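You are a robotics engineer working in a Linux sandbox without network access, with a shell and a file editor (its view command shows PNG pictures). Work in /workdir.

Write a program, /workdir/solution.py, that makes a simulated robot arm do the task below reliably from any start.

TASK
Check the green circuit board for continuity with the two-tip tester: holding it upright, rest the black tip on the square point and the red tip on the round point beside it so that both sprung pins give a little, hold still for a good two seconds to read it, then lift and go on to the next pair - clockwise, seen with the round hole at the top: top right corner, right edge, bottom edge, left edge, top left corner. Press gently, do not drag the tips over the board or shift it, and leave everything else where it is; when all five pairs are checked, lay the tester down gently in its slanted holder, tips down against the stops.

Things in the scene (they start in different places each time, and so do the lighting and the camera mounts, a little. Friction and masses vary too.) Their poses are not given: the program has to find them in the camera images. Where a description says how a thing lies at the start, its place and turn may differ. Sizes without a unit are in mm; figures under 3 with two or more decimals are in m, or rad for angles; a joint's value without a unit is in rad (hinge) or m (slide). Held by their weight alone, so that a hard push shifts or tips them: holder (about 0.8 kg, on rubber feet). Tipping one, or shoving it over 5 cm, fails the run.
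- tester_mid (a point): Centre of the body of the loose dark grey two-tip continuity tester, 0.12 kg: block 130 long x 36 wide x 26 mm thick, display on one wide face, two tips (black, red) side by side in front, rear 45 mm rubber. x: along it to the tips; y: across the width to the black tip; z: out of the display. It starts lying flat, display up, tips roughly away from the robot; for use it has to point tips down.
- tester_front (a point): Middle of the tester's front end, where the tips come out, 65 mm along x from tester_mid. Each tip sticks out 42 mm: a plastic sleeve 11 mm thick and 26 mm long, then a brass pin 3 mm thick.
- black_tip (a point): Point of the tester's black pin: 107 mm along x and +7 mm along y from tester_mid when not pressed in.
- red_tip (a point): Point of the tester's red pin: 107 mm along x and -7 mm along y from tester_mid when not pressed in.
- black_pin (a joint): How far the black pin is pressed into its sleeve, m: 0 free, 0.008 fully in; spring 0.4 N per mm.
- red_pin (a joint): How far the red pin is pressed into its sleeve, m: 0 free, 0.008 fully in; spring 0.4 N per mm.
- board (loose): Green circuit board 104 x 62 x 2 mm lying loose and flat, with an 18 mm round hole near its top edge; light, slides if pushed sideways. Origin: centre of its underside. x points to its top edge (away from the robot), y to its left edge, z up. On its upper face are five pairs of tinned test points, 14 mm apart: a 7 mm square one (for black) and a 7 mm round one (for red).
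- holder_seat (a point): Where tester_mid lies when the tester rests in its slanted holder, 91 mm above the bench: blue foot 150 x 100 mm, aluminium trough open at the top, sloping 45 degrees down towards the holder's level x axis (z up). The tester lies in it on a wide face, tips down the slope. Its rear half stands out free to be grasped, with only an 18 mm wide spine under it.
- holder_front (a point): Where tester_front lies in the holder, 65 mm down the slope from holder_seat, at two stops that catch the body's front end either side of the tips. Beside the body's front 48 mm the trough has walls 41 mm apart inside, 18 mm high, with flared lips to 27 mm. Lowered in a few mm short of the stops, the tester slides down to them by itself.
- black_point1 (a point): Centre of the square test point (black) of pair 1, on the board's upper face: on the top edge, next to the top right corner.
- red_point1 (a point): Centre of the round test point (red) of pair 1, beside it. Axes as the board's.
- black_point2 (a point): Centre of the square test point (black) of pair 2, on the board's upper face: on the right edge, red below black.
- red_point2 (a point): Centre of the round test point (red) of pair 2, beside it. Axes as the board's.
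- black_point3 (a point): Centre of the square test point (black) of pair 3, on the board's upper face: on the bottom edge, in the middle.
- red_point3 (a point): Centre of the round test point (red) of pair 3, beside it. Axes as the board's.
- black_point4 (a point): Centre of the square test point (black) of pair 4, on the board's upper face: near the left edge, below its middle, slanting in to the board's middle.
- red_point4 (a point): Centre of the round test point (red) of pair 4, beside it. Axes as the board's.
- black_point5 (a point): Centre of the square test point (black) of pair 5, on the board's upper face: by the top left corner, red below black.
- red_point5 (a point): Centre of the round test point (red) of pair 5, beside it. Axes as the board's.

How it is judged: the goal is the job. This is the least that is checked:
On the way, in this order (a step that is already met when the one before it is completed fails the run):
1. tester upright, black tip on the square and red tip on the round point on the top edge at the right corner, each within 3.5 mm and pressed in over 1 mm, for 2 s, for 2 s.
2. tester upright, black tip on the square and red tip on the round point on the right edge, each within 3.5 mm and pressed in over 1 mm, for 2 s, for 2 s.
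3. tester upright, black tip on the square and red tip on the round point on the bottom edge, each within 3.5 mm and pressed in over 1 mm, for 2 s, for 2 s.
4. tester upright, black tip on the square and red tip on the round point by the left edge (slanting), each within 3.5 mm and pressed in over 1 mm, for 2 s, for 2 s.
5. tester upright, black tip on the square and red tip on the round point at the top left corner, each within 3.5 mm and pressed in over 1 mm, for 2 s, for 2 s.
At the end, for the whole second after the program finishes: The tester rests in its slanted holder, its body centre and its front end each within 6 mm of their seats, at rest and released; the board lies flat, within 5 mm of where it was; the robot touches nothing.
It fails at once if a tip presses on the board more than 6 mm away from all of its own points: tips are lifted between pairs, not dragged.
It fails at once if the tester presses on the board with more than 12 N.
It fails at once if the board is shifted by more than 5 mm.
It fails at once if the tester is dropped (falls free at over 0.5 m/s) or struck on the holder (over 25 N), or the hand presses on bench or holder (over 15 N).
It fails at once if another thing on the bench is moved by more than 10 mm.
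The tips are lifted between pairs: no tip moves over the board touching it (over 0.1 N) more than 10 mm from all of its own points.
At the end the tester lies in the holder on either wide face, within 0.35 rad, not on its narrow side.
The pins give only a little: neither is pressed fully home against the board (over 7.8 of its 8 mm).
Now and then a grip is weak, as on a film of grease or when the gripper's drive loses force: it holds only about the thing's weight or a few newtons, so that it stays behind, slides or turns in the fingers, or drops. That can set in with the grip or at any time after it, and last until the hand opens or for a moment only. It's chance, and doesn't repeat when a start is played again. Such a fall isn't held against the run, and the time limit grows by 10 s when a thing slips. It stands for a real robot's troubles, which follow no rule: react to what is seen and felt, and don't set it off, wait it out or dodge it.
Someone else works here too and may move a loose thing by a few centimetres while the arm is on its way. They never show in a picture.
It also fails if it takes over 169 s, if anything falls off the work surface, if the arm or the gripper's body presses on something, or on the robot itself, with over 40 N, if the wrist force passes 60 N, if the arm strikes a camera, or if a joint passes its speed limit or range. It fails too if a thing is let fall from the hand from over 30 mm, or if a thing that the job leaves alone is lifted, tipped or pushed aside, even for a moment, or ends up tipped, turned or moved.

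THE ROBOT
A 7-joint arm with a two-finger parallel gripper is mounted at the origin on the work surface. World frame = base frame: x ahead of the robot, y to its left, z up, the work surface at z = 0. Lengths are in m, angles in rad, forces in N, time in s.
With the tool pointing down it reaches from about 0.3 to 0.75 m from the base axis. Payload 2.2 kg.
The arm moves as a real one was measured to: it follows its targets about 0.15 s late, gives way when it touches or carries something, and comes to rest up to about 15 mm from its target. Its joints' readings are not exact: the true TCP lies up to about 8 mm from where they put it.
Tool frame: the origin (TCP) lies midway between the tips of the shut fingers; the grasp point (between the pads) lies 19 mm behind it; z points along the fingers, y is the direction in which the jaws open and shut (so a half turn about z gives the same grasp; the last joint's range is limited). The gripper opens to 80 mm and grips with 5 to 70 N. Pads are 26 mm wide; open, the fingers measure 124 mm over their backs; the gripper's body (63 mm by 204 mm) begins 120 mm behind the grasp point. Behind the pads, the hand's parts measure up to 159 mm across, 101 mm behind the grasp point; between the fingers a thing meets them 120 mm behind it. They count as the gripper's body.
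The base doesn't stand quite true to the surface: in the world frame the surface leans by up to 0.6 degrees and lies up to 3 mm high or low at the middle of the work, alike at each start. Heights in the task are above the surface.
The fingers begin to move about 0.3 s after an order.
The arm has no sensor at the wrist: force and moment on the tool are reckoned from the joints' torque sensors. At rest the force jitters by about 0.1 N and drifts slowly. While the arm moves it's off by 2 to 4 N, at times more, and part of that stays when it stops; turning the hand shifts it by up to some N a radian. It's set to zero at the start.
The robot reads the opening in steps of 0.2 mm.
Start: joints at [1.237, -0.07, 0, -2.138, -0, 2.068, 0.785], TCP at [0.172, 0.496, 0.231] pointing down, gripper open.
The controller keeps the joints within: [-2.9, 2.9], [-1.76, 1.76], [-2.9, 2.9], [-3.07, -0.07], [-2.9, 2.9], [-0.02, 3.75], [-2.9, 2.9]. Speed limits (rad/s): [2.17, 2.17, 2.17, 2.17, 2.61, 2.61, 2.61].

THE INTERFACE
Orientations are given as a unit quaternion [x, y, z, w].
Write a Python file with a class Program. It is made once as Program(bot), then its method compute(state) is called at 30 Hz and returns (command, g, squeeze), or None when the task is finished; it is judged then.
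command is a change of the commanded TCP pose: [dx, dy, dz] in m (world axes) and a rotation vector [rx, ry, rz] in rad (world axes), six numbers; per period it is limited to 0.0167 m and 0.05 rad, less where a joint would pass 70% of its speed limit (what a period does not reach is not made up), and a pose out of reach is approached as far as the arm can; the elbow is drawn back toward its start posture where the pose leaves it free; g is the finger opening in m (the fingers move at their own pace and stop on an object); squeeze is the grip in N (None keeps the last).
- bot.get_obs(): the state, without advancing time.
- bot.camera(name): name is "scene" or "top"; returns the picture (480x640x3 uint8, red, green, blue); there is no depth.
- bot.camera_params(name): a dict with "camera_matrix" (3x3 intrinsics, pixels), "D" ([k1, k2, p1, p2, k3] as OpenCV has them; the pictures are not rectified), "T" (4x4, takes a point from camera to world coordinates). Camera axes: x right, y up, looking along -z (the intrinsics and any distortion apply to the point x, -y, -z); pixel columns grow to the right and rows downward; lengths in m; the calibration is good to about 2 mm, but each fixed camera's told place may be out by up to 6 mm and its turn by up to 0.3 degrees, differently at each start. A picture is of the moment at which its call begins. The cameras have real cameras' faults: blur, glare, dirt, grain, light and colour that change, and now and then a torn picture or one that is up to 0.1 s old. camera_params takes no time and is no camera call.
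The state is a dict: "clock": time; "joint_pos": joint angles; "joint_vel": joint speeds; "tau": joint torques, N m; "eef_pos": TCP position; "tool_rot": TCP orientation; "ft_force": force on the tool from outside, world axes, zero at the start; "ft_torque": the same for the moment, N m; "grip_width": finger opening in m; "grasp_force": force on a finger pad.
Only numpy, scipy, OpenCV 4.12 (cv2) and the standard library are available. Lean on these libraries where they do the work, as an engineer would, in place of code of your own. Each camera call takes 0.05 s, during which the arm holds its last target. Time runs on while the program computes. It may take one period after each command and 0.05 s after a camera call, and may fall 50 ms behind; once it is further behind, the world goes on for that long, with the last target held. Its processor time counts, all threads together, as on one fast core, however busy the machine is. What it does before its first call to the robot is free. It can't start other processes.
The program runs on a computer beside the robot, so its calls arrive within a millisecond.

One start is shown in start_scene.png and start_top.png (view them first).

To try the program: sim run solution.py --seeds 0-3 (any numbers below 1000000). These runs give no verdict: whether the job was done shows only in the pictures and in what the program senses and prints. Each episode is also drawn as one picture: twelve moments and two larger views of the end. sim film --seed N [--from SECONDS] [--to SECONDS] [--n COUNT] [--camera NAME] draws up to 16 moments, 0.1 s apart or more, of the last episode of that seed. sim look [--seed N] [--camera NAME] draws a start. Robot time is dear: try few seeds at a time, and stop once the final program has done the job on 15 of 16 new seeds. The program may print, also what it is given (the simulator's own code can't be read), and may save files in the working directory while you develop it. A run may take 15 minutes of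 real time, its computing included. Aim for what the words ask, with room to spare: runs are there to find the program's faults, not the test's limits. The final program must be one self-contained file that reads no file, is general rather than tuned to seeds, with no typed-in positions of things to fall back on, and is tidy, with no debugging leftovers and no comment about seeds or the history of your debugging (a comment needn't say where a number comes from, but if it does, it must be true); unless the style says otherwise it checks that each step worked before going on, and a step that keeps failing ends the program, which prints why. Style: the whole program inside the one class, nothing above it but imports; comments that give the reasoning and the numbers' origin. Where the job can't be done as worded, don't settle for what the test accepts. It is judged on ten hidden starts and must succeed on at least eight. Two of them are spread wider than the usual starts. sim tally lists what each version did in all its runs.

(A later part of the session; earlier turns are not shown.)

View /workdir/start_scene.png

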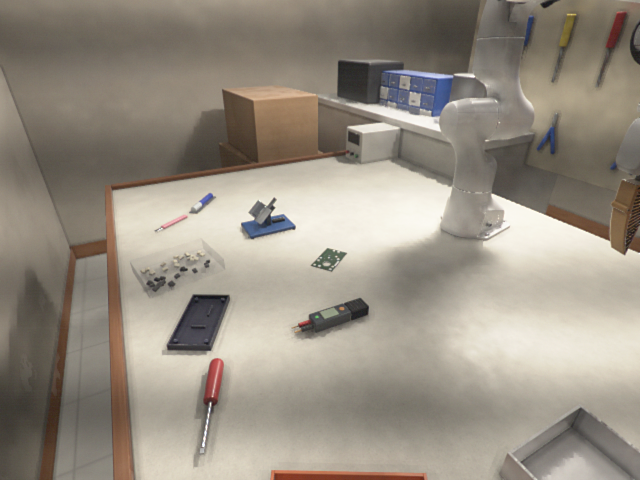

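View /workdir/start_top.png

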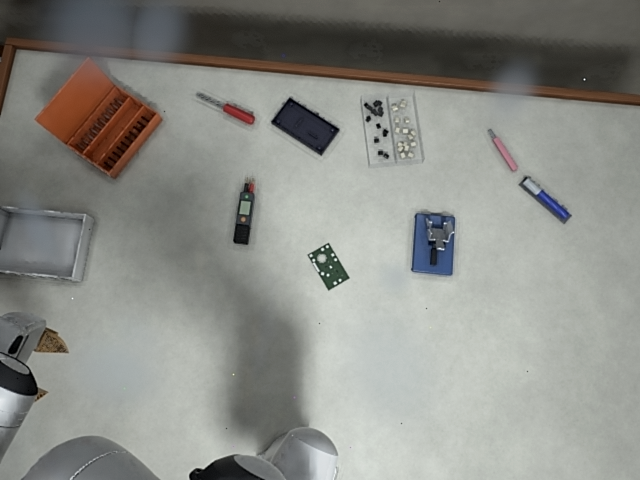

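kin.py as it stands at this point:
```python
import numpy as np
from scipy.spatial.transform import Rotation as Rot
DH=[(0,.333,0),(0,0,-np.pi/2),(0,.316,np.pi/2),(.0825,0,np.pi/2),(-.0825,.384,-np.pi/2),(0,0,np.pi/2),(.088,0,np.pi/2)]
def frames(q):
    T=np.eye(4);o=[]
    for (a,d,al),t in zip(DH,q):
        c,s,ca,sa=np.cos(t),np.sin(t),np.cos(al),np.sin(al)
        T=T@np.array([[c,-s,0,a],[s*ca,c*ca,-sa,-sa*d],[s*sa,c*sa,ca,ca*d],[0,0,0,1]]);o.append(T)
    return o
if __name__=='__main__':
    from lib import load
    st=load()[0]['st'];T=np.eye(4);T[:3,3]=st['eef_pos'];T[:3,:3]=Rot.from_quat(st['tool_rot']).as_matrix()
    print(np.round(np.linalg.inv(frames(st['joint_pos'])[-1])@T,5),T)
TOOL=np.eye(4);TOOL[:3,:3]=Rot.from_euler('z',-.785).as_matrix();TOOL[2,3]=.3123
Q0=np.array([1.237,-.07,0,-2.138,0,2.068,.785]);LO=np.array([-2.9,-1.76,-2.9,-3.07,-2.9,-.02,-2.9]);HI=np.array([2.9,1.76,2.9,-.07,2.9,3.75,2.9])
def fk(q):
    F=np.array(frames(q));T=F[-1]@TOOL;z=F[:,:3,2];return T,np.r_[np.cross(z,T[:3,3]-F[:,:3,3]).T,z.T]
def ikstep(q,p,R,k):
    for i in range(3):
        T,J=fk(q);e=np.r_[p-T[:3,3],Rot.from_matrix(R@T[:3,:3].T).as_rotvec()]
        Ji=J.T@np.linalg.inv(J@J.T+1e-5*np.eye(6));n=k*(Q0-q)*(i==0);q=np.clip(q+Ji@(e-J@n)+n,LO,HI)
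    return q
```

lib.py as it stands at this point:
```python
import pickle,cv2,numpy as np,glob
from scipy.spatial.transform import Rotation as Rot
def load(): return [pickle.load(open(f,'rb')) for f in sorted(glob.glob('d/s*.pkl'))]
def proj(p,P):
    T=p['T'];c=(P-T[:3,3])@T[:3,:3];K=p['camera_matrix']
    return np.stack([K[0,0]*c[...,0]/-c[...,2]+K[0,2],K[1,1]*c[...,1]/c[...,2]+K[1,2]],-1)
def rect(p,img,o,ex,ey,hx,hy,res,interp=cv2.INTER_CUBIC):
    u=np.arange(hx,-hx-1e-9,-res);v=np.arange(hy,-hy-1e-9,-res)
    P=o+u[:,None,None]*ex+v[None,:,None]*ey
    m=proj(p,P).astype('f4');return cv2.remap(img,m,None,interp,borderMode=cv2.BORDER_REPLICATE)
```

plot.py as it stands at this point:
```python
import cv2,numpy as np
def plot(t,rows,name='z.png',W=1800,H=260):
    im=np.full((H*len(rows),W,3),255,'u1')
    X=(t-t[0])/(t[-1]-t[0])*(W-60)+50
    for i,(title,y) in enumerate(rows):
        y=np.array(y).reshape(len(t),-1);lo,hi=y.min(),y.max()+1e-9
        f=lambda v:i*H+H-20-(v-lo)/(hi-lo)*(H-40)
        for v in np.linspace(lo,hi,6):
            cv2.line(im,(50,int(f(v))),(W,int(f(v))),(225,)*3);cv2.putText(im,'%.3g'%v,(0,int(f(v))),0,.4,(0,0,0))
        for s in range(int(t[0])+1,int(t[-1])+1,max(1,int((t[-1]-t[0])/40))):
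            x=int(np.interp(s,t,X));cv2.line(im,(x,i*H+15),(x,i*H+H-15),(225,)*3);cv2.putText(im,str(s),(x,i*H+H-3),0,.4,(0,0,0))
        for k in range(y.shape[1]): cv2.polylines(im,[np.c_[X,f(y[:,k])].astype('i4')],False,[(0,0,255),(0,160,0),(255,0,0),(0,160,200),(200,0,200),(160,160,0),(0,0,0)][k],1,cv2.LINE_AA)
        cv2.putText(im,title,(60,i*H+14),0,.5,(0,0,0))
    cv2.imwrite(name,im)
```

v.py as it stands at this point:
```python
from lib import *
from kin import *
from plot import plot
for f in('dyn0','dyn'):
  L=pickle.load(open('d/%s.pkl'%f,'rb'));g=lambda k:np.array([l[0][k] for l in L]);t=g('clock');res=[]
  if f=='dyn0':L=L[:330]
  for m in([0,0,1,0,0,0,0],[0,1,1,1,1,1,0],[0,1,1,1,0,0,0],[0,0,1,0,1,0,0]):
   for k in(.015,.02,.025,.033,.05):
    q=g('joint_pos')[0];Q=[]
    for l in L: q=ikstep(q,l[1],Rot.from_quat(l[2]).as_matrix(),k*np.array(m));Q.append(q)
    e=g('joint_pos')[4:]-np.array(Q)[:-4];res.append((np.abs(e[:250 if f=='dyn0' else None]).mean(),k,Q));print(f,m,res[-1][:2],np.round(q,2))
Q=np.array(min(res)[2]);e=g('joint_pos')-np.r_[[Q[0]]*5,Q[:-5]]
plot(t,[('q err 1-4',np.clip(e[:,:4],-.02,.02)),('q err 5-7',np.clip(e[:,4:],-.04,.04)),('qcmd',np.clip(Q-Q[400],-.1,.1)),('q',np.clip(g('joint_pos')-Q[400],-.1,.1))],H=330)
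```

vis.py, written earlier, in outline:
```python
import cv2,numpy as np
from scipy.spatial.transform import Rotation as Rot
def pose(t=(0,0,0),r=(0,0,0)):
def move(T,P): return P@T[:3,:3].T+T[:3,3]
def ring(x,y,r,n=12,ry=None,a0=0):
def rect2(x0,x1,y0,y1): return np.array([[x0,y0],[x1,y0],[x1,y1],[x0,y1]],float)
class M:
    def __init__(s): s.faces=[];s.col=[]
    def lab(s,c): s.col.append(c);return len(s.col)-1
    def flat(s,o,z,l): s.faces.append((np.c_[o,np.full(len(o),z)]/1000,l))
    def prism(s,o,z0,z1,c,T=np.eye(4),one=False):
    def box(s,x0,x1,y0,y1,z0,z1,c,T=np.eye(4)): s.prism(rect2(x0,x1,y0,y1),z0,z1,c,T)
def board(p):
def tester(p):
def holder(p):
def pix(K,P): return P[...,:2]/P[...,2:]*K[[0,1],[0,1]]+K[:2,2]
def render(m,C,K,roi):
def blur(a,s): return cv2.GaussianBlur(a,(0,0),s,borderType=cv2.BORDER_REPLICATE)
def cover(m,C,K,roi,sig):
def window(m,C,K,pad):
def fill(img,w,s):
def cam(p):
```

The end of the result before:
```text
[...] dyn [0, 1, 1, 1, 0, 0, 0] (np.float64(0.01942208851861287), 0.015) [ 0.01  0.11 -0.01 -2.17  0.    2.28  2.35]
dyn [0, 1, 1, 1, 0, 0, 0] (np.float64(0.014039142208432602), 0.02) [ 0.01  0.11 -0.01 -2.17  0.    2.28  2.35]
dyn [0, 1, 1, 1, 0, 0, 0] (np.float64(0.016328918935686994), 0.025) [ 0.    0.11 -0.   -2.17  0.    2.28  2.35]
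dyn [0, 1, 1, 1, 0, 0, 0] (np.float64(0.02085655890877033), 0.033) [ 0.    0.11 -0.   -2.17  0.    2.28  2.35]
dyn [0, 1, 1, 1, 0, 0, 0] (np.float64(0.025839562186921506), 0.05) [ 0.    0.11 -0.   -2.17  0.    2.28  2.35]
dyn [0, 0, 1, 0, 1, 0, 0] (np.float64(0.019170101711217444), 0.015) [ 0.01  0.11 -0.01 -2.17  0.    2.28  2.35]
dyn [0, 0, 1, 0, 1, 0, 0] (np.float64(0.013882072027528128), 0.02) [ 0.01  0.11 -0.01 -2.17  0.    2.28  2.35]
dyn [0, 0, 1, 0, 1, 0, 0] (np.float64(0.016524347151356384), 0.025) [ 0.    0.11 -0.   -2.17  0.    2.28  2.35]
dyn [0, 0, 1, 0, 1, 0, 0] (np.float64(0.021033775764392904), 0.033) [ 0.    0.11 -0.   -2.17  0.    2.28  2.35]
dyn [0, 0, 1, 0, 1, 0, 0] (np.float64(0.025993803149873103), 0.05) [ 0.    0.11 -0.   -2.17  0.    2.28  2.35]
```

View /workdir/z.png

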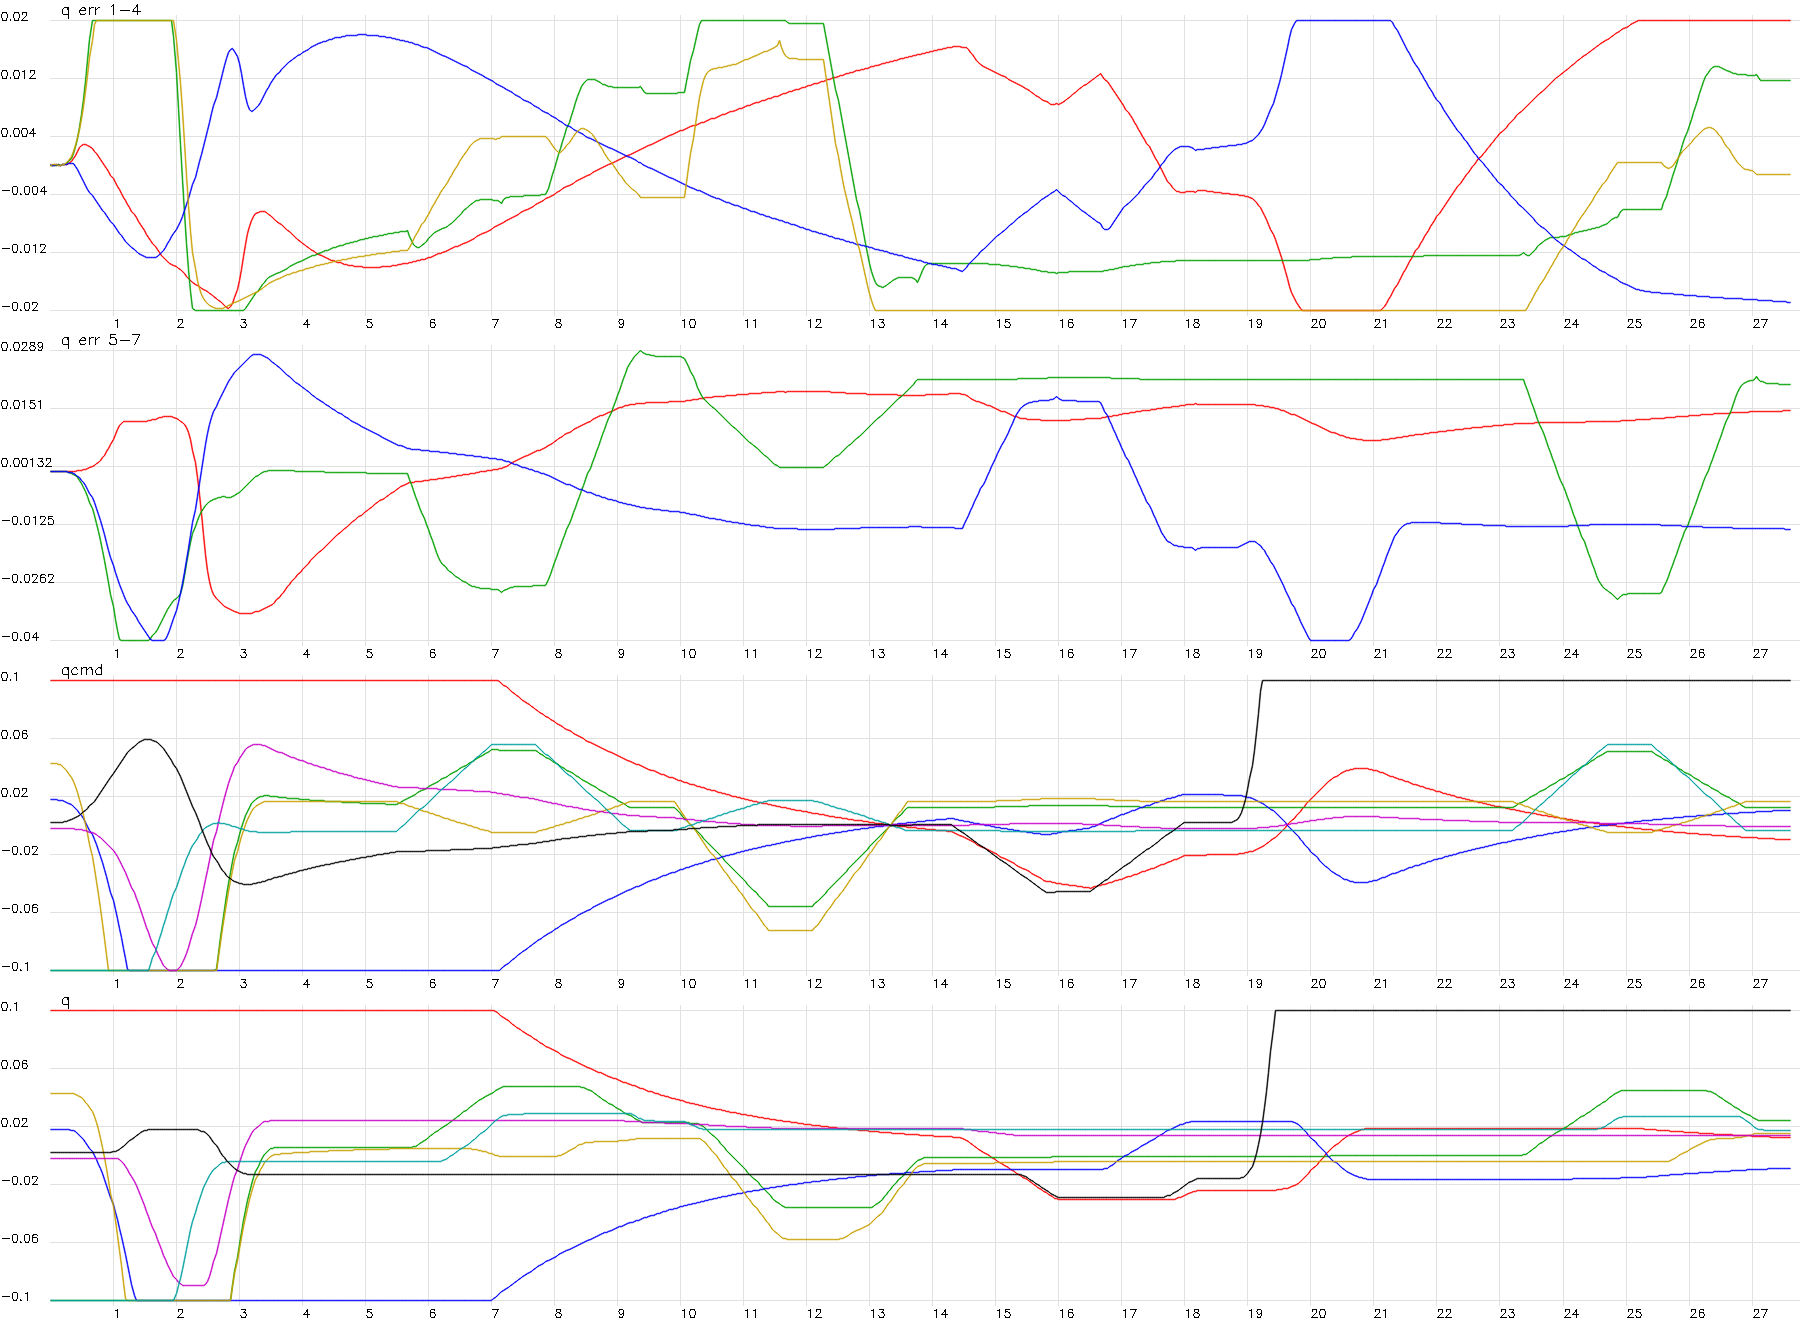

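```bash
cd /workdir; cat > arm.py <<'E'
from kin import *
MS=[4.97,.647,3.23,3.59,1.23,1.67,1.9];CM=np.array([(.004,.002,-.048),(-.003,-.029,.0035),(.0275,.039,-.0665),(-.053,.104,.0275),(-.012,.041,-.038),(.06,-.014,-.01),(0,0,.12)]);IN=[.01,.015,.025,.025,.025,.004,.012]
def mass(q):
    F=np.array(frames(q));z=F[:,:3,2];M=np.zeros((7,7))
    for i in range(7):
        c=F[i,:3,:3]@CM[i]+F[i,:3,3];Jv=np.cross(z,c-F[:,:3,3]).T;Jw=z.T.copy();Jv[:,i+1:]=0;Jw[:,i+1:]=0;M+=MS[i]*Jv.T@Jv+IN[i]*Jw.T@Jw
    return M
def flJ(q):
    F=np.array(frames(q));p=F[-1,:3,3]+.107*F[-1,:3,2];z=F[:,:3,2];return np.r_[np.cross(z,p-F[:,:3,3]).T,z.T]
KQ=np.array([40,30,50,25,35,25,10.]);DQ=np.array([4,6,5,5,3,2,1.])
def gains(J,kx=750,kr=15,dx=37,dr=2): return np.diag(KQ)+J.T@np.diag([kx]*3+[kr]*3)@J,np.diag(DQ)+J.T@np.diag([dx]*3+[dr]*3)@J
E
cat > v.py <<'E'
from lib import *
from arm import *
from plot import plot
from scipy.optimize import least_squares
L=pickle.load(open('d/dyn.pkl','rb'));g=lambda k:np.array([l[0][k] for l in L]);t=g('clock');q=g('joint_pos');v=g('joint_vel')
Q=[];x=q[0]
for l in L: x=ikstep(x,l[1],Rot.from_quat(l[2]).as_matrix(),.0205*np.array([0,0,1,0,0,0,0]));Q.append(x)
Q=np.array(Q);a=np.gradient(v,t,axis=0);J=np.array([flJ(x) for x in q]);M=np.array([mass(x) for x in q]);Ma=np.einsum('nij,nj->ni',M,a)
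A=np.einsum('nki,nkj->nij',J[:,:3],J[:,:3]);B=np.einsum('nki,nkj->nij',J[:,3:],J[:,3:]);mv=lambda A,x:np.einsum('nij,nj->ni',A,x)
def tau(p):
    e=np.stack([np.interp(t-p[0],t,Q[:,j]) for j in range(7)],1)-q
    return KQ*e+p[1]*mv(A,e)+p[2]*mv(B,e)-DQ*v*p[3]-p[4]*mv(A,v)-p[5]*mv(B,v)-p[6]*Ma-p[7]*a
m=np.abs(v)>.004;m[:,[0,2]]&=False
r=least_squares(lambda p:((tau(p)-p[8:15]*np.sign(v)-p[15:])[m]),np.r_[.02,600,15,1,37,2,1,.1,np.ones(7)*.5,np.zeros(7)],x_scale='jac',loss='soft_l1',f_scale=.1)
print(np.round(r.x,3),np.std(r.fun));T=tau(r.x)
plot(t,[('j%d'%(j+1),np.c_[T[:,j],np.clip(v[:,j]*100,-1,1)*.5]) for j in range(7)],H=200)
E
python3 v.py
```

View /workdir/z.png

```text
[ 6.70000e-02  5.85677e+02  1.29690e+01  1.02900e+00  2.96580e+01
  1.77600e+00  7.20000e-01  3.40000e-02 -2.82000e-01  1.27700e+00
  7.24750e+01  6.03000e-01  9.89000e-01  7.87000e-01  3.63000e-01
 -1.92840e+01 -7.21000e-01 -3.19490e+01  3.98000e-01  1.97000e-01
  1.80000e-01 -9.50000e-02] 0.11042806574975422
```

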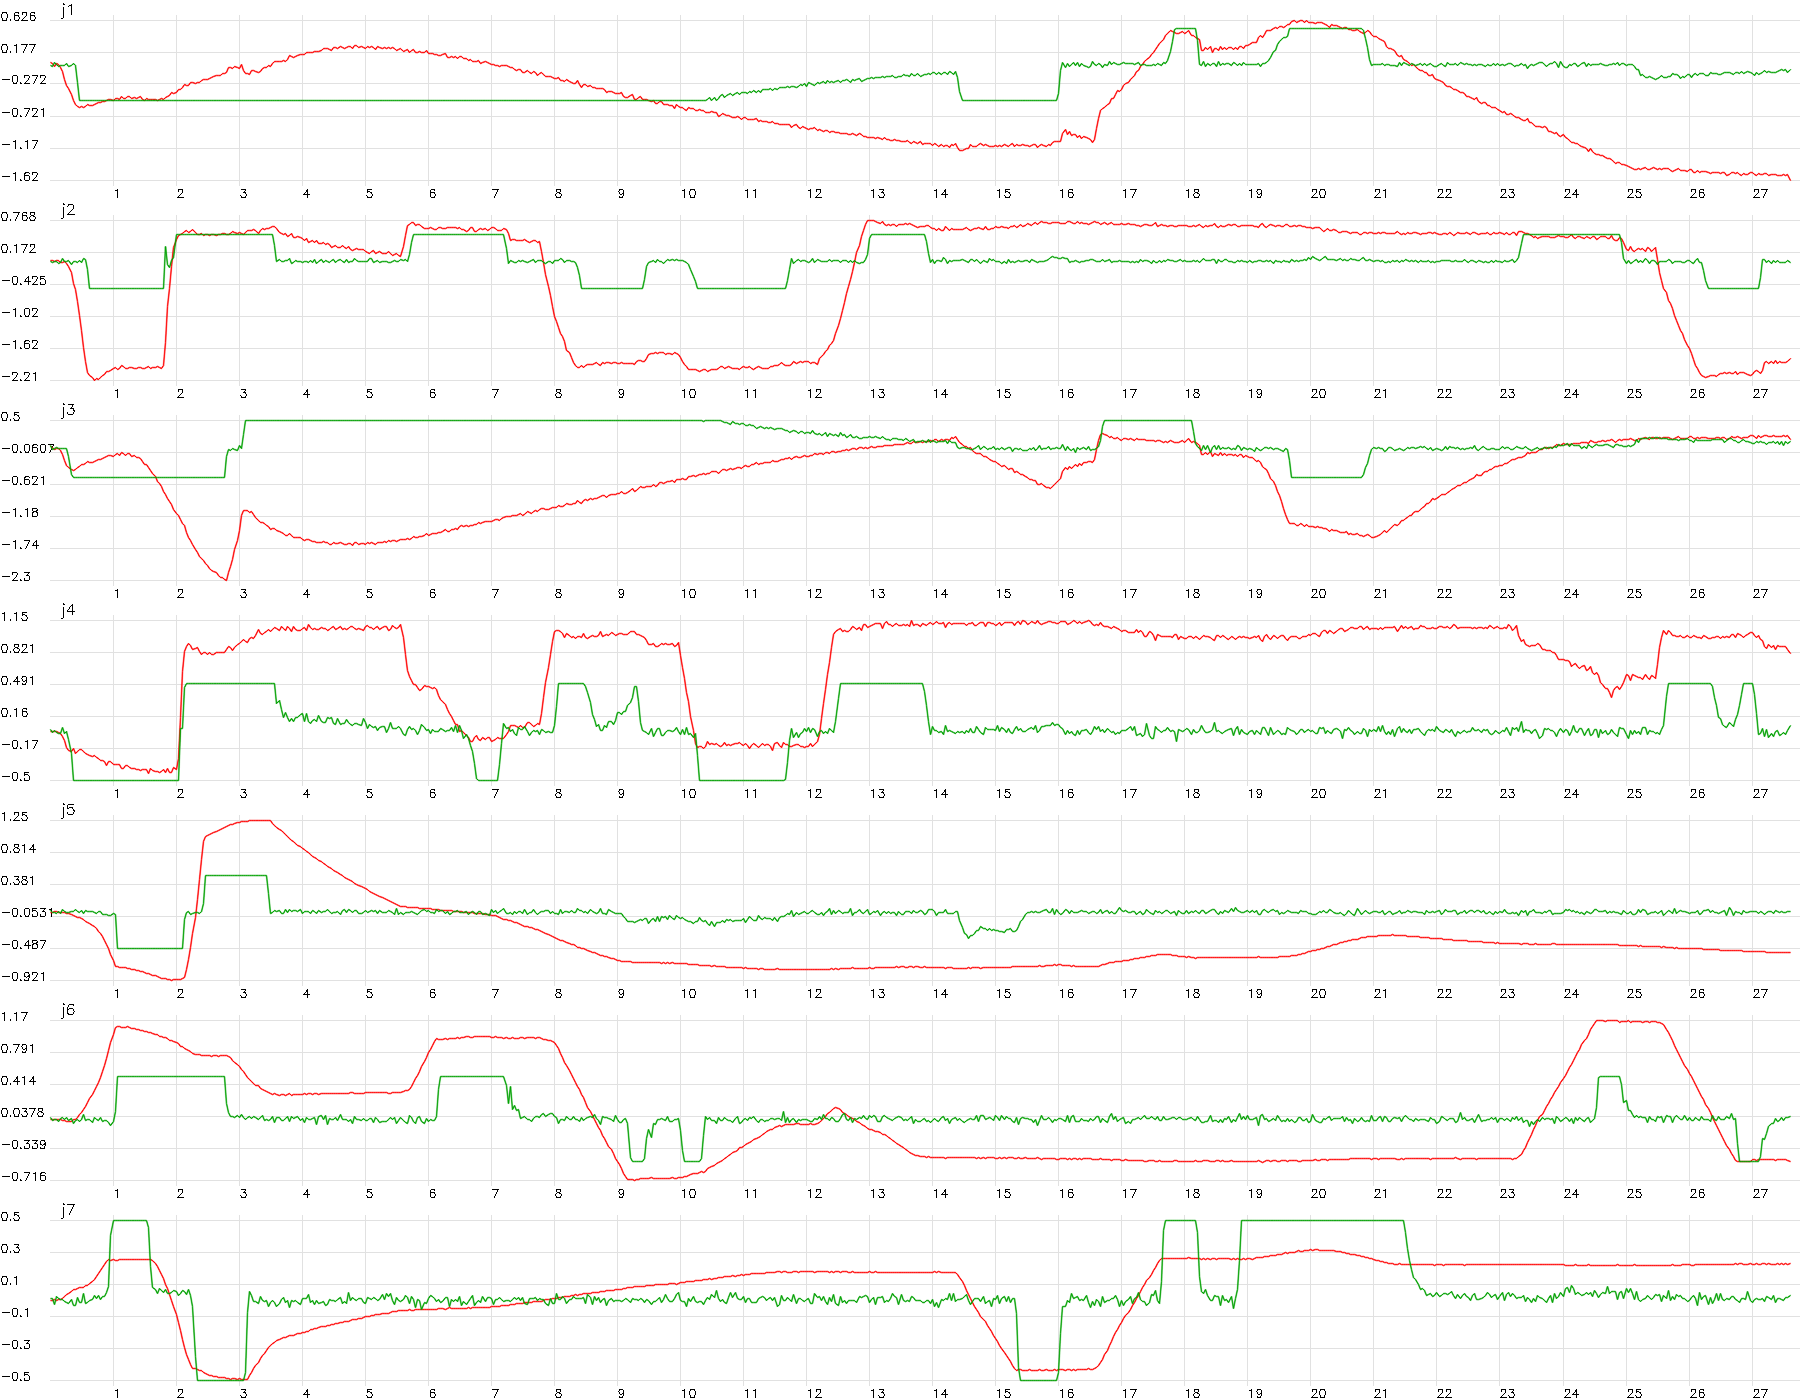

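```bash
cd /workdir; cat >> arm.py <<'E'
FR=np.array([.6,1.28,.6,.6,1.,.79,.36]);BI=np.array([0,-.72,0,.4,.2,.18,-.1])
class Arm:
    def __init__(s,q,fs=1): s.q=q.copy();s.v=np.zeros(7);s.qc=q.copy();s.hist=[q.copy()]*16;s.fr=FR*fs;s.f=np.zeros(7);s.floor=None;s.F=0
    def step(s,d):
        T,_=fk(s.qc);old=s.qc;s.qc=ikstep(s.qc,T[:3,3]+d[:3],Rot.from_rotvec(d[3:]).as_matrix()@T[:3,:3],.0205*np.array([0,0,1,0,0,0,0]))
        M=mass(s.q)*.75+.04*np.eye(7);K,D=gains(flJ(s.q),586,13,30,1.8);h=1/120;W=np.linalg.inv(M+h*D+h*h*K)
        for i in range(4):
            s.hist.append(old+(s.qc-old)*(i+1)/4);qc=s.hist[-9];ext=0
            v=W@(M@s.v+h*(K@(qc-s.q)-BI+s.f+ext))
            for it in range(12):
                for j in range(7):
                    n=np.clip(s.f[j]-v[j]/(h*W[j,j]),-s.fr[j],s.fr[j]);v+=W[:,j]*h*(n-s.f[j]);s.f[j]=n
            s.v=v;s.q=s.q+h*v
E
cat > v.py <<'E'
from arm import *
from plot import plot
from vis import pose
from multiprocessing import Pool
def diff(A,B): return np.r_[A[:3,3]-B[:3,3],Rot.from_matrix(A[:3,:3]@B[:3,:3].T).as_rotvec()]
def add(A,d): B=pose(A[:3,3]+d[:3],d[3:]);B[:3,:3]=B[:3,:3]@A[:3,:3];return B
def P(p,yaw,t=-.2): T=np.eye(4);T[:3,3]=p;T[:3,:3]=Rot.from_euler('ZYX',[yaw,-t,np.pi]).as_matrix();return T
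TIP=pose((0,0,.13));ITIP=np.linalg.inv(TIP)
def run(a):
    ki,kp,ff,ks,fs=a
    arm=Arm(np.array([0,.11,0,-2.17,0,2.28,.78]),fs);ref=fk(arm.q)[0]@TIP;refs=[];marks=[]
    def go(T,dur,w,lin=False):
        nonlocal ref
        d=diff(T,ref);t=np.linspace(0,1,int(dur*30)+1)[1:]
        for k in (t if lin else t**3*(10-15*t+6*t*t)):refs.append(add(ref,d*k));marks.append(2 if lin and k>.5 else 0)
        refs.extend([T]*int(w*30));marks.extend([0]*(int(w*30)-1)+[1]*(w>0));ref=T
    for p,y in(([.6,.02],0),([.57,0],-1.57),([.52,.03],0),([.55,.06],-.8)):
        go(P([*p,.012],y),2,1);go(P([p[0]+.002,p[1]-.001,.012],y),.4,.6);go(P([p[0]+.002,p[1]-.001,-.004],y),2,1,True);go(P([*p,.02],y),.7,0)
    cmd=fk(arm.q)[0];I=np.zeros(6);s=np.zeros(7);E=[];R=[refs[0]]*5+refs
    for i in range(len(refs)):
        T,J=fk(arm.q);Jt=J.copy();Jt[:3]+=np.cross(J[3:].T,(T@TIP)[:3,3]-T[:3,3]).T;Ji=np.linalg.pinv(Jt);K,D=gains(flJ(arm.q),586,13,30,1.8)
        e=diff(R[i],T@TIP);v=diff(R[i+5],R[i+4]);E.append(e)
        fast=np.linalg.norm(v[:3])*30>.05 or np.linalg.norm(v[3:])*30>.2
        s=np.clip(s+(Ji@v)/.0004+ks*(Ji@e)*(not fast)*np.array([1,1,1,1,.5,.5,.5]),-1,1)
        if not fast:I+=ki*e/30
        u=I+kp*e*(not fast)+Jt@np.linalg.solve(K,ff*FR*s)
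        new=add(R[i+5],u)@ITIP;arm.step(diff(new,cmd));cmd=new
    E=np.array(E);m=np.array(marks);n=np.linalg.norm(E[:,:3],axis=1)*1000
    return a,np.round([n[m==1].mean(),n[m==1].max(),n[m==2].mean(),n[m==2].max(),1000*np.abs(E[m>0,3:]).max()],2),E
A=[(ki,kp,ff,ks,fs) for ki,kp,ff,ks in[(2,0,0,0),(3.5,0,0,0),(3.5,.3,0,0),(2,0,.8,0),(3,0,.8,0),(2,0,.8,30),(1.5,0,.8,80),(2.5,0,.6,80),(2,0,1,40),(2.5,.3,.8,40)] for fs in(.75,1,1.25)]
R=Pool(4).map(run,A)
for r in R:print(r[0],r[1])
t=np.arange(len(R[0][2]))/30
plot(t,[(str(R[i][0]),np.clip(R[i][2][:,:3]*1000,-4,4)) for i in(4,10,16,19,25)])
E
export OMP_NUM_THREADS=1 OPENBLAS_NUM_THREADS=1; python3 v.py
cat > v2.py <<'E'
from arm import *
import pickle
from multiprocessing import Pool
PP=pickle.load(open('poses.pkl','rb'));m=.0205*np.array([0,0,1,0,0,0,0])
def path(q,p,R,n,hold=0):
    T,_=fk(q);r=(R*Rot.from_matrix(T[:3,:3]).inv()).as_rotvec();Q=[];t=np.linspace(0,1,n)
    for k in np.r_[t**3*(10-15*t+6*t*t),np.ones(hold)]:
        q=ikstep(q,T[:3,3]+k*(p-T[:3,3]),Rot.from_rotvec(r*k).as_matrix()@T[:3,:3],m);Q.append(q)
    return np.array(Q)
R=lambda yaw,t:Rot.from_euler('ZYX',[yaw,-np.radians(t),np.pi])
def f(h):
    o=[]
    for b in(20,27,33,40):
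        g=np.array([h[0]-.036*np.cos(h[2]),h[1]-.036*np.sin(h[2]),.122])+R(h[2],b).apply([0,0,.019])
        q=path(Q0,g+[0,0,.05],R(h[2],0),90,90)[-1];Q=path(q,g,R(h[2],b),60,120);Q2=path(Q[-1],np.array([.55,0,.2]),R(0,b-45),90,30)
        o.append('%d: q5 %5.2f q6 %4.2f q3 %5.2f v %.1f end %4.1f|'%(b,Q[-1,4],Q[-1,5],Q[-1,2],np.abs(np.diff(np.r_[Q,Q2],axis=0)).max()*30,Q2[-1,4]))
    return str(np.round(h,2))+' '.join(o)
print('\n'.join(Pool(4).map(f,list(PP['h'])+[np.array(x) for x in([.4,.18,-.6],[.4,-.2,.6],[.4,.2,.5],[.45,.35,-.7])])))
E
python3 v2.py
```

View /workdir/z.png

```text
(2, 0, 0, 0, 0.75) [ 1.3   3.36  1.34  4.62 13.48]
(2, 0, 0, 0, 1) [ 1.7   4.06  1.95  5.45 16.36]
(2, 0, 0, 0, 1.25) [ 1.76  3.97  2.68  6.48 18.6 ]
(3.5, 0, 0, 0, 0.75) [ 1.47  4.72  0.98  3.79 13.  ]
(3.5, 0, 0, 0, 1) [ 2.01  3.9   1.62  5.41 19.44]
(3.5, 0, 0, 0, 1.25) [ 2.1   3.92  2.41  7.23 20.88]
(3.5, 0.3, 0, 0, 0.75) [ 1.12  3.09  0.41  1.22 11.07]
(3.5, 0.3, 0, 0, 1) [ 1.08  2.1   0.92  4.44 13.1 ]
(3.5, 0.3, 0, 0, 1.25) [ 1.49  3.39  1.28  4.82 14.75]
(2, 0, 0.8, 0, 0.75) [ 1.17  3.85  1.27  4.75 18.43]
(2, 0, 0.8, 0, 1) [ 1.54  4.71  1.22  3.09 14.65]
(2, 0, 0.8, 0, 1.25) [ 1.61  4.44  1.78  4.67 10.02]
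(3, 0, 0.8, 0, 0.75) [ 1.77  4.51  1.62  3.61 18.  ]
(3, 0, 0.8, 0, 1) [ 1.42  2.91  0.56  4.42 18.25]
(3, 0, 0.8, 0, 1.25) [ 1.35  3.26  1.49  6.66 21.23]
(2, 0, 0.8, 30, 0.75) [0.94 2.34 0.4  1.28 9.56]
(2, 0, 0.8, 30, 1) [0.99 2.35 0.63 1.98 9.21]
(2, 0, 0.8, 30, 1.25) [ 1.39  2.78  1.28  3.78 10.2 ]
(1.5, 0, 0.8, 80, 0.75) [0.8  1.32 0.65 1.34 5.14]
(1.5, 0, 0.8, 80, 1) [0.71 1.84 0.51 1.21 7.52]
(1.5, 0, 0.8, 80, 1.25) [1.27 2.87 1.54 4.46 9.79]
(2.5, 0, 0.6, 80, 0.75) [0.82 1.72 0.55 1.18 6.06]
(2.5, 0, 0.6, 80, 1) [ 1.09  2.52  0.66  1.3  10.71]
(2.5, 0, 0.6, 80, 1.25) [ 1.37  3.28  0.99  3.32 10.02]
(2, 0, 1, 40, 0.75) [1.21 2.59 0.83 2.11 7.15]
(2, 0, 1, 40, 1) [ 0.85  1.91  0.31  1.09 10.22]
(2, 0, 1, 40, 1.25) [1.14 2.26 0.69 1.7  8.17]
(2.5, 0.3, 0.8, 40, 0.75) [0.77 2.   0.34 1.88 5.31]
(2.5, 0.3, 0.8, 40, 1) [0.65 1.69 0.44 1.35 4.95]
(2.5, 0.3, 0.8, 40, 1.25) [0.9  2.11 0.95 2.29 8.08]
[ 0.62 -0.29 -0.66]20: q5 -0.19 q6 2.79 q3 -0.07 v 0.8 end -0.0| 27: q5 -0.44 q6 2.98 q3 -0.14 v 0.8 end -0.0| 33: q5 -0.81 q6 3.13 q3 -0.38 v 1.0 end -0.0| 40: q5 -0.23 q6 3.39 q3 -0.85 v 1.9 end  0.0|
[ 0.54 -0.33 -0.32]20: q5  0.29 q6 2.84 q3 -0.03 v 0.9 end -0.0| 27: q5  0.68 q6 3.01 q3  0.00 v 0.9 end -0.0| 33: q5  1.29 q6 3.07 q3  0.05 v 1.9 end -0.0| 40: q5  1.99 q6 3.04 q3  0.03 v 3.5 end -0.0|
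[ 0.47 -0.2   0.2 ]20: q5  0.58 q6 2.76 q3 -0.08 v 0.9 end -0.0| 27: q5  0.94 q6 2.80 q3 -0.10 v 1.2 end -0.0| 33: q5  1.26 q6 2.79 q3 -0.13 v 1.6 end -0.0| 40: q5  1.54 q6 2.72 q3 -0.15 v 2.1 end -0.0|
[ 0.49 -0.28  0.04]20: q5  0.56 q6 2.75 q3 -0.05 v 0.9 end -0.0| 27: q5  0.93 q6 2.80 q3 -0.05 v 1.2 end -0.0| 33: q5  1.25 q6 2.79 q3 -0.06 v 1.6 end -0.0| 40: q5  1.56 q6 2.73 q3 -0.07 v 2.1 end -0.0|
[ 0.52 -0.27  0.03]20: q5  0.52 q6 2.76 q3 -0.03 v 0.8 end -0.0| 27: q5  0.90 q6 2.84 q3 -0.03 v 1.2 end -0.0| 33: q5  1.26 q6 2.84 q3 -0.03 v 1.6 end -0.0| 40: q5  1.61 q6 2.78 q3 -0.03 v 2.2 end -0.0|
[0.53 0.25 0.03]20: q5 -0.47 q6 2.81 q3 -0.02 v 0.9 end  0.0| 27: q5 -0.90 q6 2.91 q3 -0.03 v 1.1 end  0.0| 33: q5 -1.33 q6 2.92 q3 -0.03 v 1.8 end  0.0| 40: q5 -1.76 q6 2.87 q3 -0.02 v 2.6 end  0.0|
[ 0.59  0.17 -0.16]20: q5 -0.45 q6 2.78 q3 -0.04 v 0.8 end  0.0| 27: q5 -0.84 q6 2.88 q3 -0.05 v 1.0 end  0.0| 33: q5 -1.25 q6 2.91 q3 -0.06 v 1.6 end  0.0| 40: q5 -1.67 q6 2.86 q3 -0.05 v 2.4 end  0.0|
[ 0.42 -0.26 -0.26]20: q5  0.38 q6 2.91 q3 -0.11 v 0.9 end -0.1| 27: q5  0.79 q6 3.07 q3 -0.30 v 0.9 end -0.1| 33: q5  0.54 q6 3.31 q3 -0.95 v 1.8 end -0.0| 40: q5  0.38 q6 3.54 q3 -1.29 v 2.9 end -0.0|
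[ 0.51  0.3  -0.37]20: q5 -0.55 q6 2.55 q3 -0.02 v 1.1 end  0.0| 27: q5 -0.79 q6 2.56 q3 -0.03 v 1.3 end  0.0| 33: q5 -0.98 q6 2.53 q3 -0.03 v 1.5 end  0.0| 40: q5 -1.17 q6 2.46 q3 -0.02 v 1.8 end  0.0|
[ 0.42  0.24 -0.19]20: q5 -0.61 q6 2.71 q3  0.03 v 1.0 end  0.1| 27: q5 -0.92 q6 2.72 q3  0.06 v 1.3 end  0.1| 33: q5 -1.17 q6 2.69 q3  0.08 v 1.5 end  0.1| 40: q5 -1.37 q6 2.65 q3  0.33 v 1.8 end  0.0|
[0.57 0.25 0.04]20: q5 -0.41 q6 2.80 q3 -0.04 v 0.8 end  0.0| 27: q5 -0.80 q6 2.91 q3 -0.06 v 1.0 end  0.0| 33: q5 -1.26 q6 2.95 q3 -0.07 v 1.7 end  0.0| 40: q5 -1.73 q6 2.91 q3 -0.07 v 2.6 end  0.0|
[ 0.46 -0.39 -0.52]20: q5  0.25 q6 2.88 q3 -0.04 v 0.9 end -0.0| 27: q5  0.67 q6 3.05 q3 -0.02 v 1.1 end -0.0| 33: q5  1.43 q6 3.12 q3  0.02 v 2.7 end -0.0| 40: q5  2.20 q6 3.07 q3 -0.01 v 5.0 end -0.0|
[ 0.4   0.18 -0.6 ]20: q5 -0.58 q6 2.54 q3  0.05 v 1.2 end  0.1| 27: q5 -0.78 q6 2.50 q3  0.07 v 1.4 end  0.1| 33: q5 -0.93 q6 2.44 q3  0.09 v 1.6 end  0.1| 40: q5 -0.84 q6 2.52 q3  0.96 v 1.6 end  0.0|
[ 0.4 -0.2  0.6]20: q5  0.55 q6 2.53 q3 -0.13 v 1.3 end -0.1| 27: q5  0.75 q6 2.49 q3 -0.16 v 1.4 end -0.1| 33: q5  0.89 q6 2.43 q3 -0.18 v 1.6 end -0.1| 40: q5  1.03 q6 2.33 q3 -0.20 v 1.7 end -0.0|
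[0.4 0.2 0.5]20: q5  0.01 q6 2.96 q3 -0.04 v 1.0 end  0.0| 27: q5 -0.01 q6 3.18 q3 -0.08 v 0.9 end  0.0| 33: q5 -0.69 q6 3.42 q3  0.10 v 1.5 end  0.1| 40: q5 -0.36 q6 3.70 q3  0.34 v 2.4 end  0.1|
[ 0.45  0.35 -0.7 ]20: q5 -0.48 q6 2.32 q3 -0.01 v 1.4 end  0.0| 27: q5 -0.62 q6 2.26 q3 -0.01 v 1.5 end  0.0| 33: q5 -0.69 q6 2.21 q3 -0.14 v 1.6 end  0.0| 40: q5 -0.63 q6 2.22 q3 -0.61 v 1.7 end  0.1|
```

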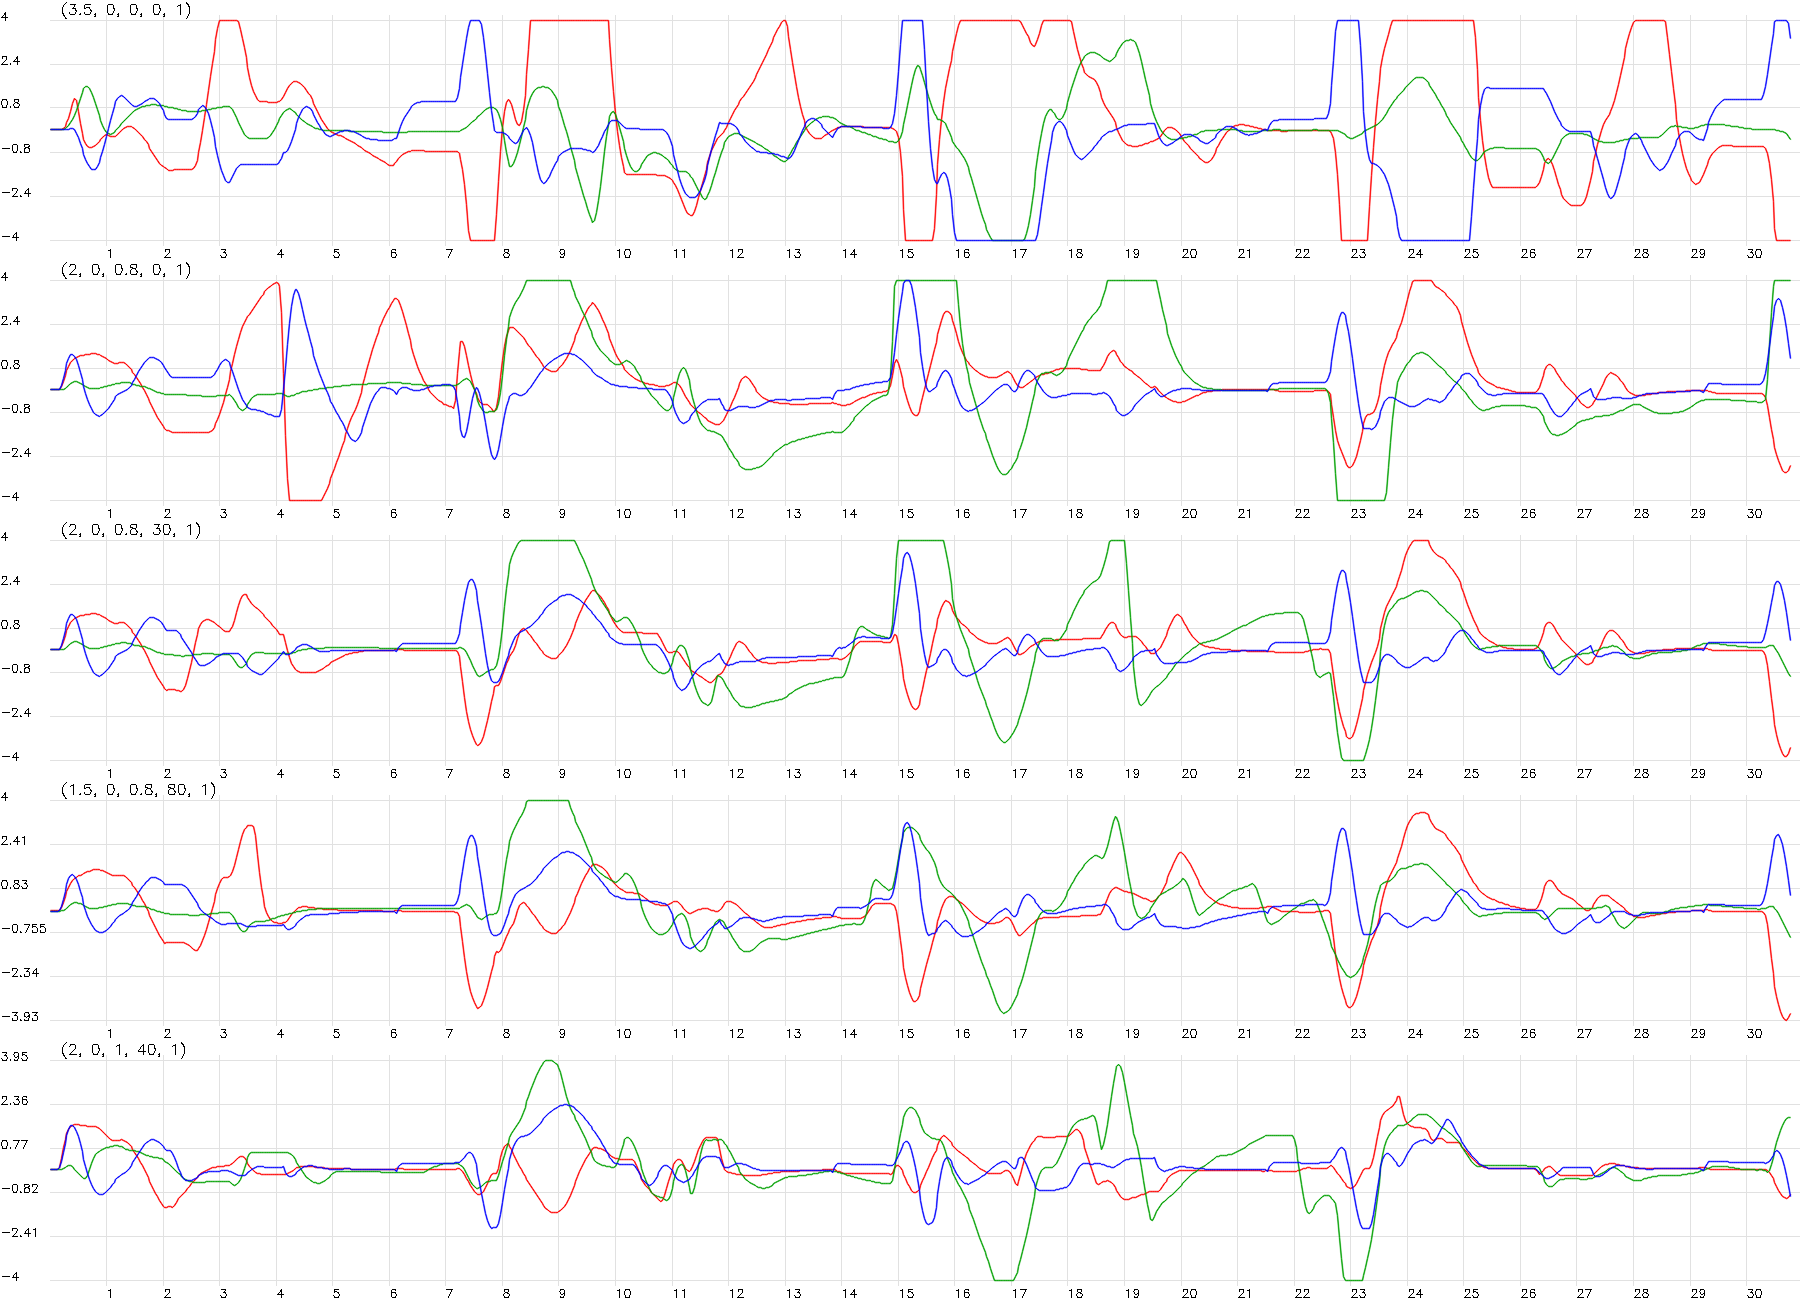

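```bash
cd /workdir; python3 - <<'E'
s=open('v.py').read()
s=s.replace("ki,kp,ff,ks,fs=a","ki,kp,ff,ks,kd,wr,fs=a;W=np.r_[1,1,1,wr,wr,wr]").replace("I+=ki*e/30","I+=ki*W*e/30").replace("u=I+kp*e*(not fast)+","u=I+(kp*e+kd*(diff(R[i+1],R[i])*30-Jt@arm.v))*(not fast)+")
s=s.replace("A=[(ki,kp,ff,ks,fs) for ki,kp,ff,ks in[(2,0,0,0),(3.5,0,0,0),(3.5,.3,0,0),(2,0,.8,0),(3,0,.8,0),(2,0,.8,30),(1.5,0,.8,80),(2.5,0,.6,80),(2,0,1,40),(2.5,.3,.8,40)]","A=[(*a,fs) for a in[(2.5,.3,.9,50,0,1),(3,.5,.9,50,0,1),(3,.5,.9,50,0,.5),(3,.5,.9,50,.04,1),(4,.6,.9,50,.04,1),(4,.6,.9,50,.04,.5),(4,.8,.9,80,.06,1),(5,.8,.8,80,.06,.6),(3,.5,.9,100,.04,1),(5,1,.8,50,.08,1),(4,.6,.7,120,.04,1),(3,.4,1,80,.03,1)]")
s=s[:s.index("t=np.arange(len(R[0]")]
open('servo_t.py','w').write(s)
E
export OMP_NUM_THREADS=1 OPENBLAS_NUM_THREADS=1; python3 servo_t.py
```

View /workdir/pics/film_14_1.png

```text
(2.5, 0.3, 0.9, 50, 0, 1, 0.75) [1.05 2.11 0.82 1.41 7.06]
(2.5, 0.3, 0.9, 50, 0, 1, 1) [0.73 1.99 0.33 1.14 6.23]
(2.5, 0.3, 0.9, 50, 0, 1, 1.25) [0.92 1.99 0.59 1.59 7.45]
(3, 0.5, 0.9, 50, 0, 1, 0.75) [1.53 3.36 0.75 1.36 6.62]
(3, 0.5, 0.9, 50, 0, 1, 1) [0.69 1.92 0.21 0.62 5.9 ]
(3, 0.5, 0.9, 50, 0, 1, 1.25) [0.65 1.49 0.63 1.7  5.06]
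(3, 0.5, 0.9, 50, 0, 0.5, 0.75) [1.01 2.18 0.28 1.07 7.29]
(3, 0.5, 0.9, 50, 0, 0.5, 1) [0.67 1.82 0.25 1.24 4.24]
(3, 0.5, 0.9, 50, 0, 0.5, 1.25) [0.65 1.7  0.52 1.31 5.82]
(3, 0.5, 0.9, 50, 0.04, 1, 0.75) [0.77 1.54 0.67 1.22 3.73]
(3, 0.5, 0.9, 50, 0.04, 1, 1) [0.64 2.08 0.27 1.05 5.51]
(3, 0.5, 0.9, 50, 0.04, 1, 1.25) [0.69 1.66 0.45 1.41 7.1 ]
(4, 0.6, 0.9, 50, 0.04, 1, 0.75) [1.03 2.16 0.53 1.26 4.18]
(4, 0.6, 0.9, 50, 0.04, 1, 1) [0.63 1.92 0.34 0.99 4.22]
(4, 0.6, 0.9, 50, 0.04, 1, 1.25) [0.65 1.69 0.47 1.34 4.23]
(4, 0.6, 0.9, 50, 0.04, 0.5, 0.75) [0.74 1.87 0.27 0.73 4.4 ]
(4, 0.6, 0.9, 50, 0.04, 0.5, 1) [0.55 1.48 0.27 0.94 5.25]
(4, 0.6, 0.9, 50, 0.04, 0.5, 1.25) [0.62 1.48 0.3  1.   5.29]
(4, 0.8, 0.9, 80, 0.06, 1, 0.75) [0.9  3.02 0.46 0.98 4.01]
(4, 0.8, 0.9, 80, 0.06, 1, 1) [0.57 1.35 0.51 1.22 3.14]
(4, 0.8, 0.9, 80, 0.06, 1, 1.25) [0.65 1.65 0.41 1.19 5.76]
(5, 0.8, 0.8, 80, 0.06, 0.6, 0.75) [0.65 1.4  0.4  0.98 3.16]
(5, 0.8, 0.8, 80, 0.06, 0.6, 1) [0.56 1.29 0.26 0.95 6.  ]
(5, 0.8, 0.8, 80, 0.06, 0.6, 1.25) [0.59 1.31 0.26 0.9  5.36]
(3, 0.5, 0.9, 100, 0.04, 1, 0.75) [1.15 2.3  0.58 1.15 6.77]
(3, 0.5, 0.9, 100, 0.04, 1, 1) [0.46 1.08 0.42 0.93 3.78]
(3, 0.5, 0.9, 100, 0.04, 1, 1.25) [0.73 1.57 0.47 1.14 7.23]
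(5, 1, 0.8, 50, 0.08, 1, 0.75) [0.66 1.45 0.25 1.73 3.16]
(5, 1, 0.8, 50, 0.08, 1, 1) [0.52 1.41 0.38 1.41 3.72]
(5, 1, 0.8, 50, 0.08, 1, 1.25) [0.67 1.55 0.42 1.2  7.09]
(4, 0.6, 0.7, 120, 0.04, 1, 0.75) [0.47 0.85 0.27 0.97 3.2 ]
(4, 0.6, 0.7, 120, 0.04, 1, 1) [0.69 1.73 0.37 1.08 4.12]
(4, 0.6, 0.7, 120, 0.04, 1, 1.25) [0.83 1.81 0.53 0.84 7.88]
(3, 0.4, 1, 80, 0.03, 1, 0.75) [1.23 2.23 0.73 1.29 9.  ]
(3, 0.4, 1, 80, 0.03, 1, 1) [0.68 1.49 0.56 1.3  4.45]
(3, 0.4, 1, 80, 0.03, 1, 1.25) [0.63 1.57 0.5  1.18 6.28]
```

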